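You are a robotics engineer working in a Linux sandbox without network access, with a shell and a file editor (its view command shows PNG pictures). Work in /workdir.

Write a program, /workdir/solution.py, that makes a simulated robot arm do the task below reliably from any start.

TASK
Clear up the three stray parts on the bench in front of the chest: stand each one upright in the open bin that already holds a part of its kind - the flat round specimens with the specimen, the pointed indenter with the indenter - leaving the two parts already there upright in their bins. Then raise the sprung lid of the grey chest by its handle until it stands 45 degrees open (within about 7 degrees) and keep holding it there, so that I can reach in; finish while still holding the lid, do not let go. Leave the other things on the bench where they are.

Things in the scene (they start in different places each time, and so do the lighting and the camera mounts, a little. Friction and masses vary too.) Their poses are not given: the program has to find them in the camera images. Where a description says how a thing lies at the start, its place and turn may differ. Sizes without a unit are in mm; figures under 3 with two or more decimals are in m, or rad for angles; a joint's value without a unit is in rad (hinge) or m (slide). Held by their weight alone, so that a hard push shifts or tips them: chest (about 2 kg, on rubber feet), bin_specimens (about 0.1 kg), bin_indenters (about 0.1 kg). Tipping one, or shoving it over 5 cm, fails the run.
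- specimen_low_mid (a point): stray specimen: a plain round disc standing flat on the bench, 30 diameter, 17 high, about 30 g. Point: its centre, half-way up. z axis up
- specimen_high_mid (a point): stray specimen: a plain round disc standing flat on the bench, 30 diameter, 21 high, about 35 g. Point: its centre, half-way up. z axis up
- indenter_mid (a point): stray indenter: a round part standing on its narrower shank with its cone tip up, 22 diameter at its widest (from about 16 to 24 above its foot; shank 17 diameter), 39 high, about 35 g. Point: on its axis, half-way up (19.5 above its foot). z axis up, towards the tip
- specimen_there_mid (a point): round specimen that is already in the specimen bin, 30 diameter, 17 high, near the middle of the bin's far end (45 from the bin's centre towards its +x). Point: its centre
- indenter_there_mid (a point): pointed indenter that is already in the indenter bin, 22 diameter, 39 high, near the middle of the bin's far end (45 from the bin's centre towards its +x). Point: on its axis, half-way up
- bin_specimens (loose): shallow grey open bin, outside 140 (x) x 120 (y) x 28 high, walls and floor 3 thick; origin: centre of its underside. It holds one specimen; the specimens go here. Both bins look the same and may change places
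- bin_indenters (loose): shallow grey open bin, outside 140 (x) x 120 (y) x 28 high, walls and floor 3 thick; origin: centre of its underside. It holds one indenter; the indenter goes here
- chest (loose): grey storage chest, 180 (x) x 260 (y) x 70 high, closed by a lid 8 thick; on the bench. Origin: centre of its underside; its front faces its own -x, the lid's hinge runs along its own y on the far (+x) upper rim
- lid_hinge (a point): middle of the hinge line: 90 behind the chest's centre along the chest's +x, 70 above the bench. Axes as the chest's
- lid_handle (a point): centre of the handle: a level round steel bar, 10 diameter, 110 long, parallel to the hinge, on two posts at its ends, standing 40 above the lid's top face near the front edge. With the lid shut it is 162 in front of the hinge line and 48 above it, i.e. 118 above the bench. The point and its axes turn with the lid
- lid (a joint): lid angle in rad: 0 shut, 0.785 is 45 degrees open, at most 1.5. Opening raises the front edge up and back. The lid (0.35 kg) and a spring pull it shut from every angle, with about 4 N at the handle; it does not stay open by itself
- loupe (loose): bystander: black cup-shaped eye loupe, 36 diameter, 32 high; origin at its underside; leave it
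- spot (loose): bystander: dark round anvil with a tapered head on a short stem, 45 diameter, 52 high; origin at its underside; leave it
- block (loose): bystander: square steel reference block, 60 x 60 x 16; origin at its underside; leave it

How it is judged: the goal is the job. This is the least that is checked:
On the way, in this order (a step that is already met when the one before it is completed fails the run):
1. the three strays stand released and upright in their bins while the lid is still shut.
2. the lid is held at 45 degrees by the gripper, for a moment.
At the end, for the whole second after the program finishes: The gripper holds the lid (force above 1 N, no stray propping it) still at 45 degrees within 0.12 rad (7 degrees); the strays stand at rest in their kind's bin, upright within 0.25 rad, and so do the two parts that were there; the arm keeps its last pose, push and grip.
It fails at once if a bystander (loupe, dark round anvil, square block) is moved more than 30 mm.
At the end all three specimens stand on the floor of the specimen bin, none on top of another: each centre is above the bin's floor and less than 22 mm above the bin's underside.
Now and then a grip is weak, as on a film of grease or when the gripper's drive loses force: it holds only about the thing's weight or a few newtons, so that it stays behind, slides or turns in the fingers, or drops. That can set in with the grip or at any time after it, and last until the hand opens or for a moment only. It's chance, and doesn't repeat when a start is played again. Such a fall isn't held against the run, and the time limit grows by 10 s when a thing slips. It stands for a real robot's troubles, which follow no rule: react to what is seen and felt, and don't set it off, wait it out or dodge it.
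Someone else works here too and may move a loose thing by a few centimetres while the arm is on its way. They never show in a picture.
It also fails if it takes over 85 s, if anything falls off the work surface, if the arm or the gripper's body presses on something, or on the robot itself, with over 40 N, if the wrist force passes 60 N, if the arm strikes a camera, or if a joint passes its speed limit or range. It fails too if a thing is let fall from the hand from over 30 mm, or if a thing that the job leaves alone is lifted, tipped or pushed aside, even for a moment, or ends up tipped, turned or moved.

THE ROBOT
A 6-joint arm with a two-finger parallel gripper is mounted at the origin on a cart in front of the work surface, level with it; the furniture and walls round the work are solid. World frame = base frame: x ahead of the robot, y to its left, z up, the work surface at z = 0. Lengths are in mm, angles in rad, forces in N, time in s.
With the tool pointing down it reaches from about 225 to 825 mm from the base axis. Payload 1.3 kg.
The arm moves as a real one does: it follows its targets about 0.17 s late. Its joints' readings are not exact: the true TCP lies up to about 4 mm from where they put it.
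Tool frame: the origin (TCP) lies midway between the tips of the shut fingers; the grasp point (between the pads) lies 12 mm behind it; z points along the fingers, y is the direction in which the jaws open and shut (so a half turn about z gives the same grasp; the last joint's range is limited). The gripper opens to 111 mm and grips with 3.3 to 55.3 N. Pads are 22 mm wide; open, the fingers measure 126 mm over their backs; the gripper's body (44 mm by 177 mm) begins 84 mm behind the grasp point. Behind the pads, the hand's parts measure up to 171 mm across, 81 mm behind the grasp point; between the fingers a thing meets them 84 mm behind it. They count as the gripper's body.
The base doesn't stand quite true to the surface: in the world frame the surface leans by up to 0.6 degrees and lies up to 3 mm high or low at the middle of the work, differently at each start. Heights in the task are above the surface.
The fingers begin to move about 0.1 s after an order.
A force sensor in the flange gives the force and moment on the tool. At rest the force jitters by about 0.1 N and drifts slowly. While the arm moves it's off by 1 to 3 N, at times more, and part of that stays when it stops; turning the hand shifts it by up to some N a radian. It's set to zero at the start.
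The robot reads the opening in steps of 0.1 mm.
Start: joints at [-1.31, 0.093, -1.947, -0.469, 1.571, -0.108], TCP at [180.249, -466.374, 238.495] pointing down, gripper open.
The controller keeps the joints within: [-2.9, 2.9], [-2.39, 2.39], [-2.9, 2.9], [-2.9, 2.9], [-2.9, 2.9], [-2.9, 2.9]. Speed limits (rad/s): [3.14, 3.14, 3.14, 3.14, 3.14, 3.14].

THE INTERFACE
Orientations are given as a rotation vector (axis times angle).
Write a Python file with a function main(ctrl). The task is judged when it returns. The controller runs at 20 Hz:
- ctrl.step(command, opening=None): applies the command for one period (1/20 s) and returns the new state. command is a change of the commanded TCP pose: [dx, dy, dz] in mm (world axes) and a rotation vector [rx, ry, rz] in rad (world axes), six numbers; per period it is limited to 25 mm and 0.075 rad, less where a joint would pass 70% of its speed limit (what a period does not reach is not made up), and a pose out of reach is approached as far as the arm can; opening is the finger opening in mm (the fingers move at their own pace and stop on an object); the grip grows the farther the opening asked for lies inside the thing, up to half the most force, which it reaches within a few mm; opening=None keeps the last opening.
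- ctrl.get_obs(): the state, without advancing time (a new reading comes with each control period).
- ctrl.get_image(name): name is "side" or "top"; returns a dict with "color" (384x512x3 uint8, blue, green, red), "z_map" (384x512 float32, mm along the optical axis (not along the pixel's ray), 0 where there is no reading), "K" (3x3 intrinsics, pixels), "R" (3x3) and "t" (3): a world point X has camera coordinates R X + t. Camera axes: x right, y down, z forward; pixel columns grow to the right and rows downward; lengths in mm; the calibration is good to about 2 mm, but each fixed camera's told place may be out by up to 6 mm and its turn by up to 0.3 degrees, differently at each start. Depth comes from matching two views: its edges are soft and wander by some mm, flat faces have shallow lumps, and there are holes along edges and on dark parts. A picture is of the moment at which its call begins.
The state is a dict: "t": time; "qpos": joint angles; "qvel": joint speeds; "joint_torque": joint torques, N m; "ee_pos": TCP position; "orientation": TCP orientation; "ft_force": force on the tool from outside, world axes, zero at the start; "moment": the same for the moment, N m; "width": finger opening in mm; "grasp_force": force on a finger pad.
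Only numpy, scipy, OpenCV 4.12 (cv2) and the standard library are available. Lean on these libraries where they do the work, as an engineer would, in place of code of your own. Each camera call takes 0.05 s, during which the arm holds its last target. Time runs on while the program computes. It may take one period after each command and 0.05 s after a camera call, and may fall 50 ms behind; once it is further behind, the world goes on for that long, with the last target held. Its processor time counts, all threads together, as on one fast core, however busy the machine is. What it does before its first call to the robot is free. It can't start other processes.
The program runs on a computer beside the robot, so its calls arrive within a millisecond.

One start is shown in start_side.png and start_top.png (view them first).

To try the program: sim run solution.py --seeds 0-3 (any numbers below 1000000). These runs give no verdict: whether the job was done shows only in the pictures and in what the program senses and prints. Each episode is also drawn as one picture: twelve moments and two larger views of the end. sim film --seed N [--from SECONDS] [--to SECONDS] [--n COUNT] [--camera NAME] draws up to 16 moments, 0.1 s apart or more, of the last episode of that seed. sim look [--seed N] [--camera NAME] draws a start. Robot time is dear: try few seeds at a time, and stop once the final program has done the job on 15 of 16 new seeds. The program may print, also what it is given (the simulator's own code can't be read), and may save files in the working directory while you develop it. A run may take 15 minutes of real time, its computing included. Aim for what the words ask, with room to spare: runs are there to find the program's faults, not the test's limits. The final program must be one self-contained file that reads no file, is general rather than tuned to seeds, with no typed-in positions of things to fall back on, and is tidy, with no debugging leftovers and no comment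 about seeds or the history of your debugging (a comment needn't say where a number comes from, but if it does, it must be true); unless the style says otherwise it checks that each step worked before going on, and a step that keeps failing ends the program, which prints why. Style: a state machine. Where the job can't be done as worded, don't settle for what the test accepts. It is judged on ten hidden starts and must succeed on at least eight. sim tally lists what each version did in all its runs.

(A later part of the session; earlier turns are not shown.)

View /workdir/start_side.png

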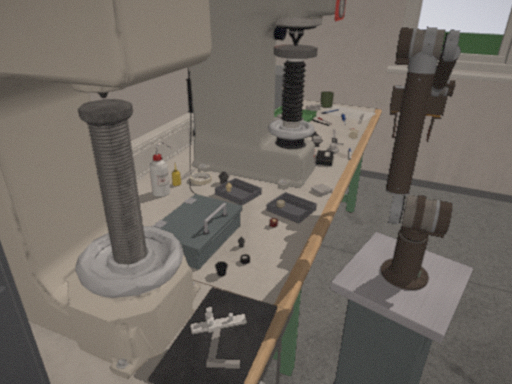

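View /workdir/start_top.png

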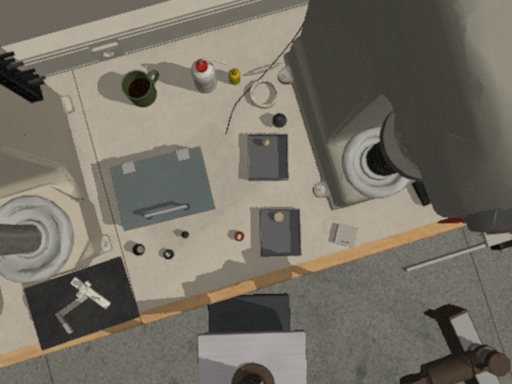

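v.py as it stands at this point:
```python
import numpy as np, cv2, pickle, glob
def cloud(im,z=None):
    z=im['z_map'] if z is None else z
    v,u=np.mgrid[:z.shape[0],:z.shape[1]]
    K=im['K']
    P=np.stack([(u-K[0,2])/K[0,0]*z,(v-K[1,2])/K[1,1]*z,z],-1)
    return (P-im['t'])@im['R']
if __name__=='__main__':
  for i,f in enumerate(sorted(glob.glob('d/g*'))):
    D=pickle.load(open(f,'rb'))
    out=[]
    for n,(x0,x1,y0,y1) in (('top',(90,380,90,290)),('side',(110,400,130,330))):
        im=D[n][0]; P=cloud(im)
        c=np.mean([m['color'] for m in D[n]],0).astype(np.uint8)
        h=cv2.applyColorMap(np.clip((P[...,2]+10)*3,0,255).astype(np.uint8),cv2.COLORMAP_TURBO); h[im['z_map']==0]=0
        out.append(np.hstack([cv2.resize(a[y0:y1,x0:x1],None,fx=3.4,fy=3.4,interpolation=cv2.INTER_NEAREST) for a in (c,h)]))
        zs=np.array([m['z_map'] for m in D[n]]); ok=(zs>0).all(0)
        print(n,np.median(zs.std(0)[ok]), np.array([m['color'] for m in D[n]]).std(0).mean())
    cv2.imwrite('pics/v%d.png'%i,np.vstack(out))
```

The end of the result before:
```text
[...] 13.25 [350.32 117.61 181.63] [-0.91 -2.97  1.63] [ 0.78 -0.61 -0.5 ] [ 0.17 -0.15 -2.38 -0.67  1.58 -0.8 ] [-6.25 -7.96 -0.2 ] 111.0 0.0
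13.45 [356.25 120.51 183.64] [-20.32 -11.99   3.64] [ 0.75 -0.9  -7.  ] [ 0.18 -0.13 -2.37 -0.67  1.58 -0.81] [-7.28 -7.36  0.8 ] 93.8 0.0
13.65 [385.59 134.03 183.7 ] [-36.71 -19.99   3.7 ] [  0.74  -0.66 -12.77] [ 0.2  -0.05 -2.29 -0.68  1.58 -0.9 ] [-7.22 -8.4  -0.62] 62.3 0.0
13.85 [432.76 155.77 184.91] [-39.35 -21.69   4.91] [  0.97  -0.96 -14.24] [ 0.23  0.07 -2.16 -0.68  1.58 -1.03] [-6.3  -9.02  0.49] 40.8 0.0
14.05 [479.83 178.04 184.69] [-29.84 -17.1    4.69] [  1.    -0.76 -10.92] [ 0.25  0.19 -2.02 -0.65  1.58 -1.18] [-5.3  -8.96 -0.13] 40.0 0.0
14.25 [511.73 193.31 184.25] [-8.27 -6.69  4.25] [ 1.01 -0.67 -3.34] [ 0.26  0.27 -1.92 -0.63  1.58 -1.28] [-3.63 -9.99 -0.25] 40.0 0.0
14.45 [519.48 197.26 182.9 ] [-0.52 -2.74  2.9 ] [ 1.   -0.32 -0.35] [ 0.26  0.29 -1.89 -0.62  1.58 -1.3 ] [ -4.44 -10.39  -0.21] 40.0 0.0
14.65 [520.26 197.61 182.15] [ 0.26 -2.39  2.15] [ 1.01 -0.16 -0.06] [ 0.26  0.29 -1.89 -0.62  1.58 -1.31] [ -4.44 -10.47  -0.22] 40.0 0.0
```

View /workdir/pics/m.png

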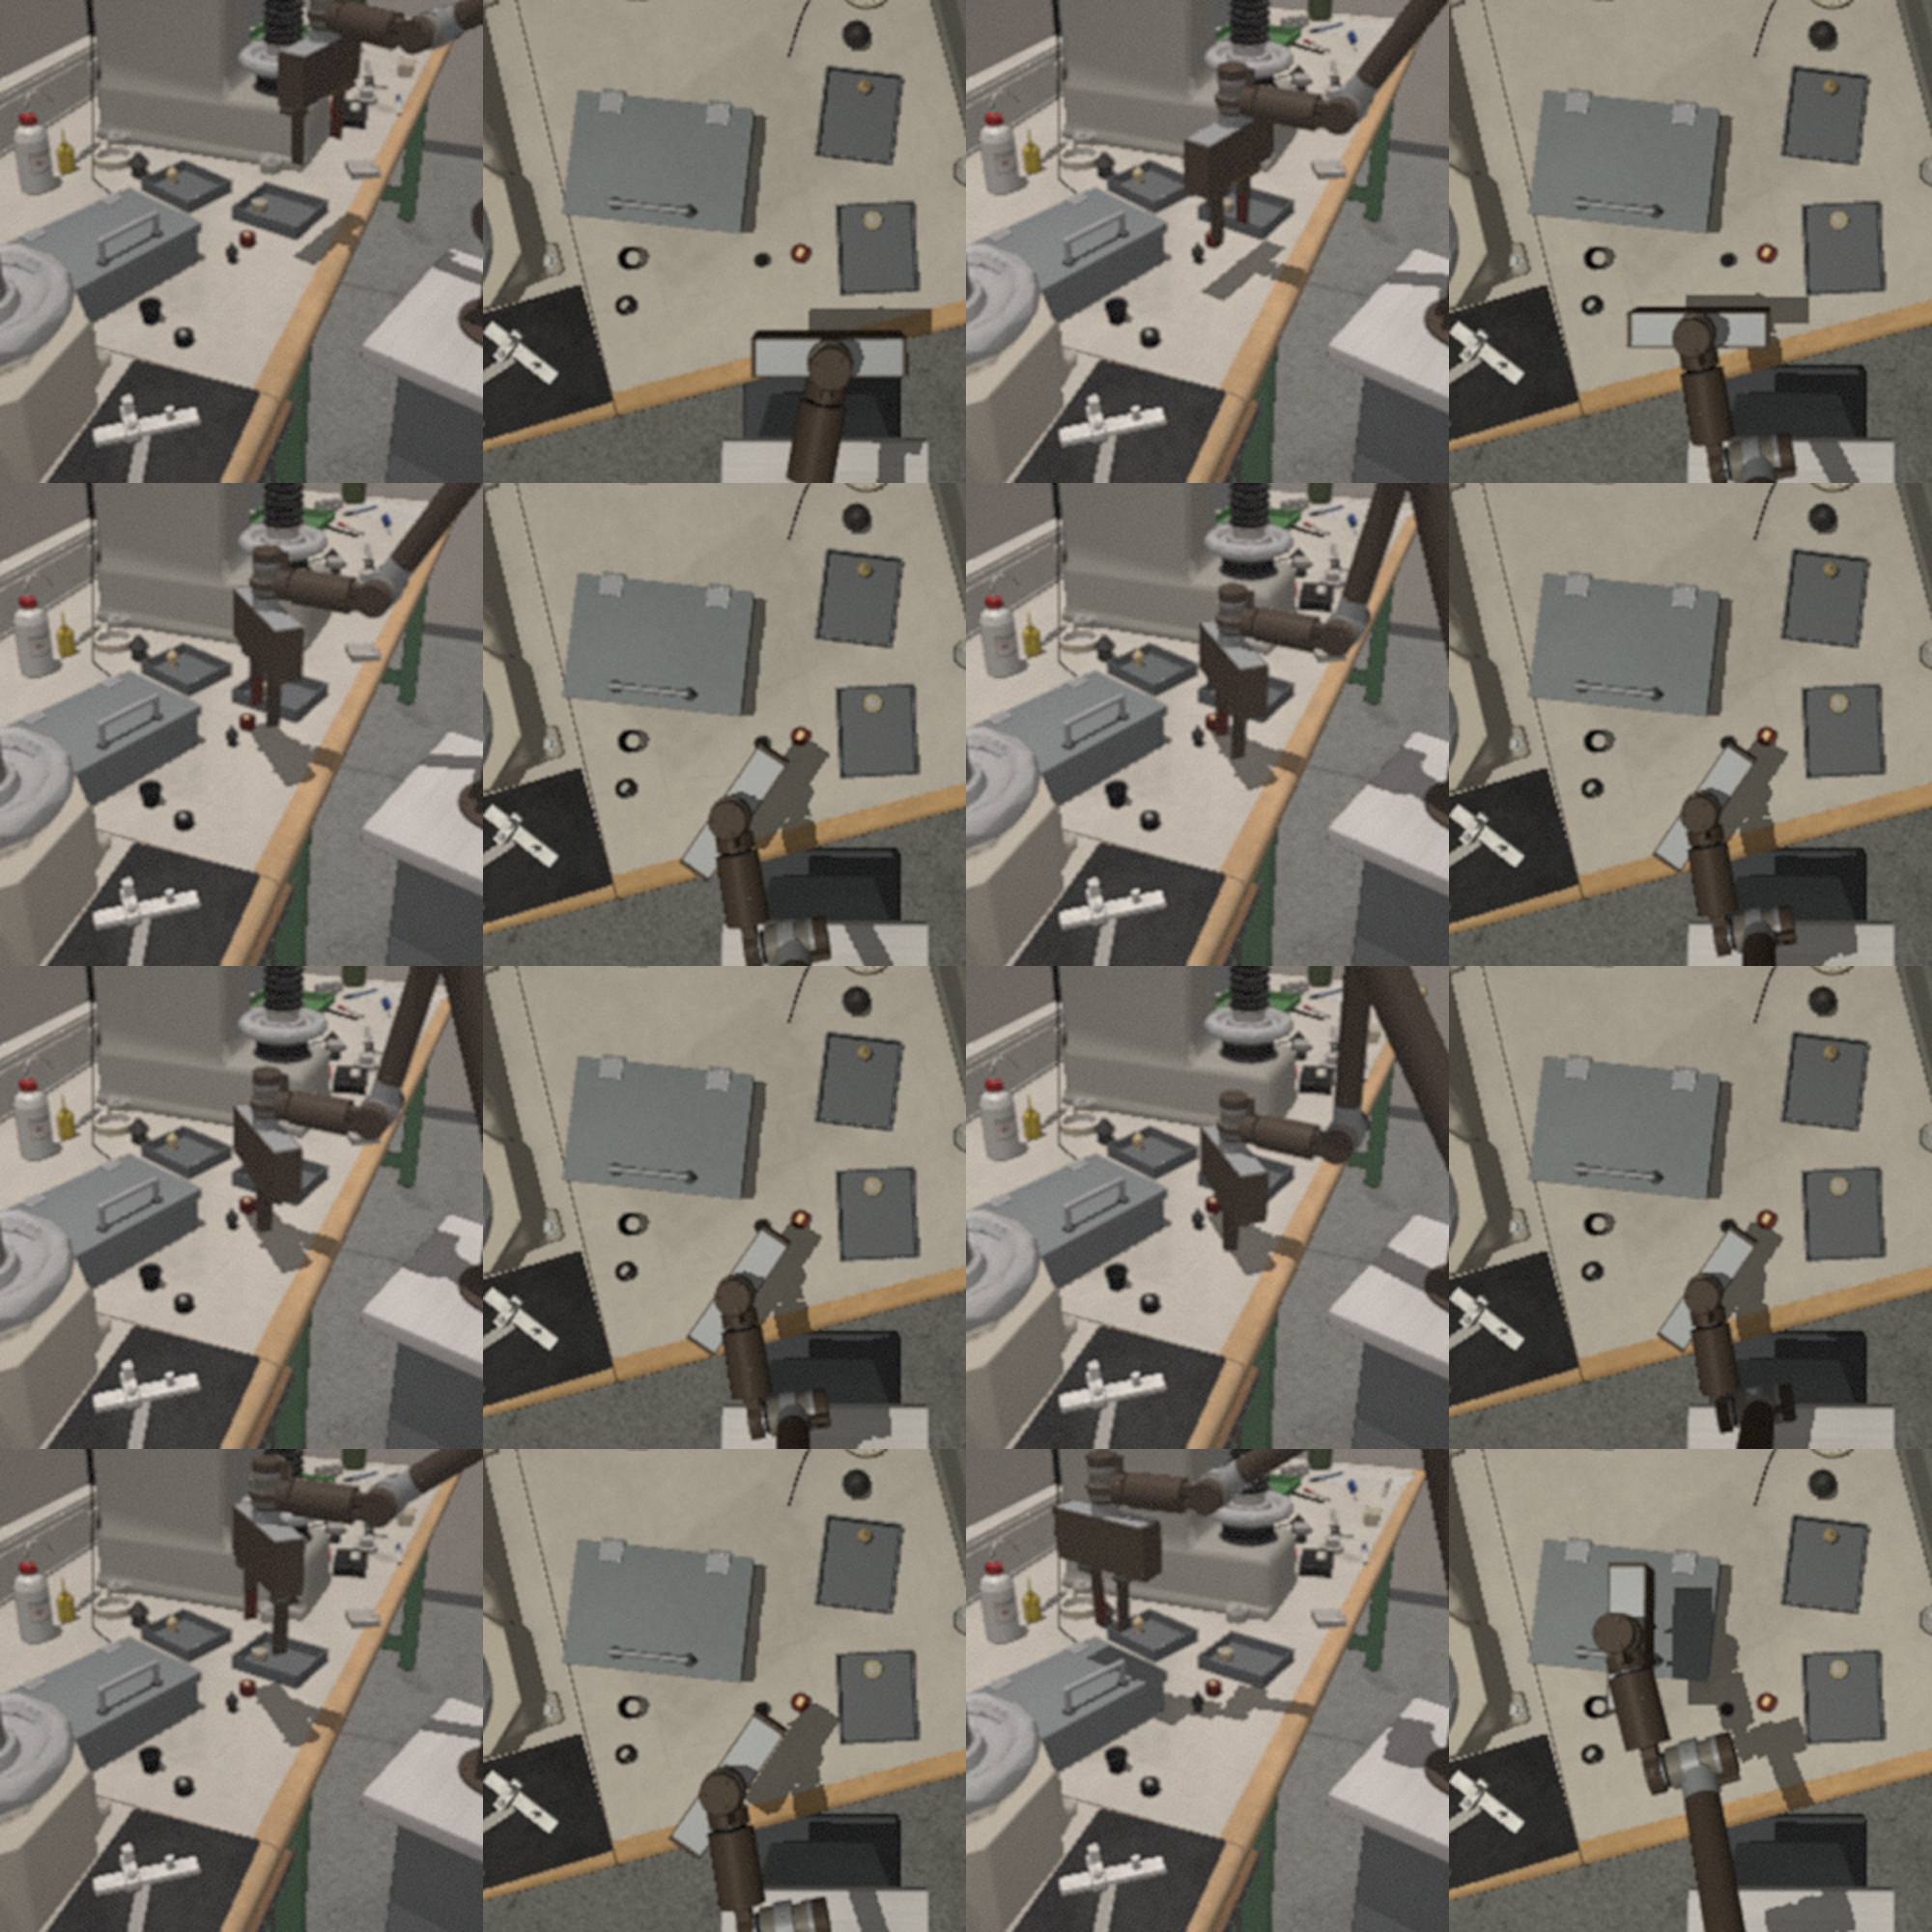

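```bash
cd /workdir; cat > z.py <<'E'
import pickle,numpy as np,cv2,glob
from v import *
from scipy.spatial.transform import Rotation as Rot
L,I=pickle.load(open('d/probe.pkl','rb'))
def proj(im,X):
    c=X@im['R'].T+im['t'];p=c@im['K'].T;return p[...,:2]/p[...,2:]
T=[]
for k in (1,2,3,6,7,8):
    o=I[k]['obs'];im=I[k]['top'];R=Rot.from_rotvec(o['orientation']).as_matrix()
    Q=(cloud(im)-o['ee_pos'])@R
    m=(abs(Q[...,0])<12)&(abs(Q[...,1])>48)&(abs(Q[...,1])<70)&(Q[...,2]<-100)&(im['z_map']>0)
    m2=(np.hypot(Q[...,0],Q[...,1])<12)&(Q[...,2]<-100)&(im['z_map']>0)
    print(np.median(Q[m][:,2]),np.median(Q[m2][:,2]),cloud(im)[200:260,170:200,2].mean())
    y,x=np.mgrid[-60:60:.25,-110:110:.25]
    X=np.stack([y,x,0*x-172],-1)@R.T+o['ee_pos'];p=proj(im,X).astype(np.float32)
    t=cv2.remap(im['color'],p[...,0],p[...,1],cv2.INTER_CUBIC)
    cv2.rectangle(t,(440-354,240-88),(440+354,240+88),(0,255,0));T.append(t)
cv2.imwrite('pics/m.png',np.vstack([np.hstack(T[k:k+2]) for k in (0,2,4)]))
D=pickle.load(open(sorted(glob.glob('d/g*'))[3],'rb'))
c={n:np.mean([m['color'] for m in D[n]],0) for n in ('top','side')}
f=lambda n,u,v:cv2.resize((255*(c[n][v-12:v+12,u-12:u+12]/200)**.7).clip(0,255).astype(np.uint8),None,fx=12,fy=12,interpolation=2)
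cv2.imwrite('pics/m2.png',np.vstack([np.hstack([f('top',int(90+u/3.4),int(90+v/3.4)) for u,v in((228,488),(218,572),(458,490),(526,480),(638,186),(652,420))]),np.hstack([f('side',int(110+u/3.4),int(130+(v-680)/3.4)) for u,v in((368,1124),(426,1170),(510,1022),(538,998),(405,885),(558,938))])]))
E
python3 z.py
```

View /workdir/pics/m.png

View /workdir/pics/m2.png

```text
-185.14783659534888 -273.6095095458781 56.70728636442649
-185.37710084393117 -272.5125186462333 127.11410130941255
-186.51159611125019 -273.3259137337161 67.01041997653456
-187.93321597453368 -274.7382854732521 76.38982463233319
-183.99291934147027 -273.9557205621576 84.24265179009299
-190.15049547869347 -273.43480498689064 545.5053062896192
```

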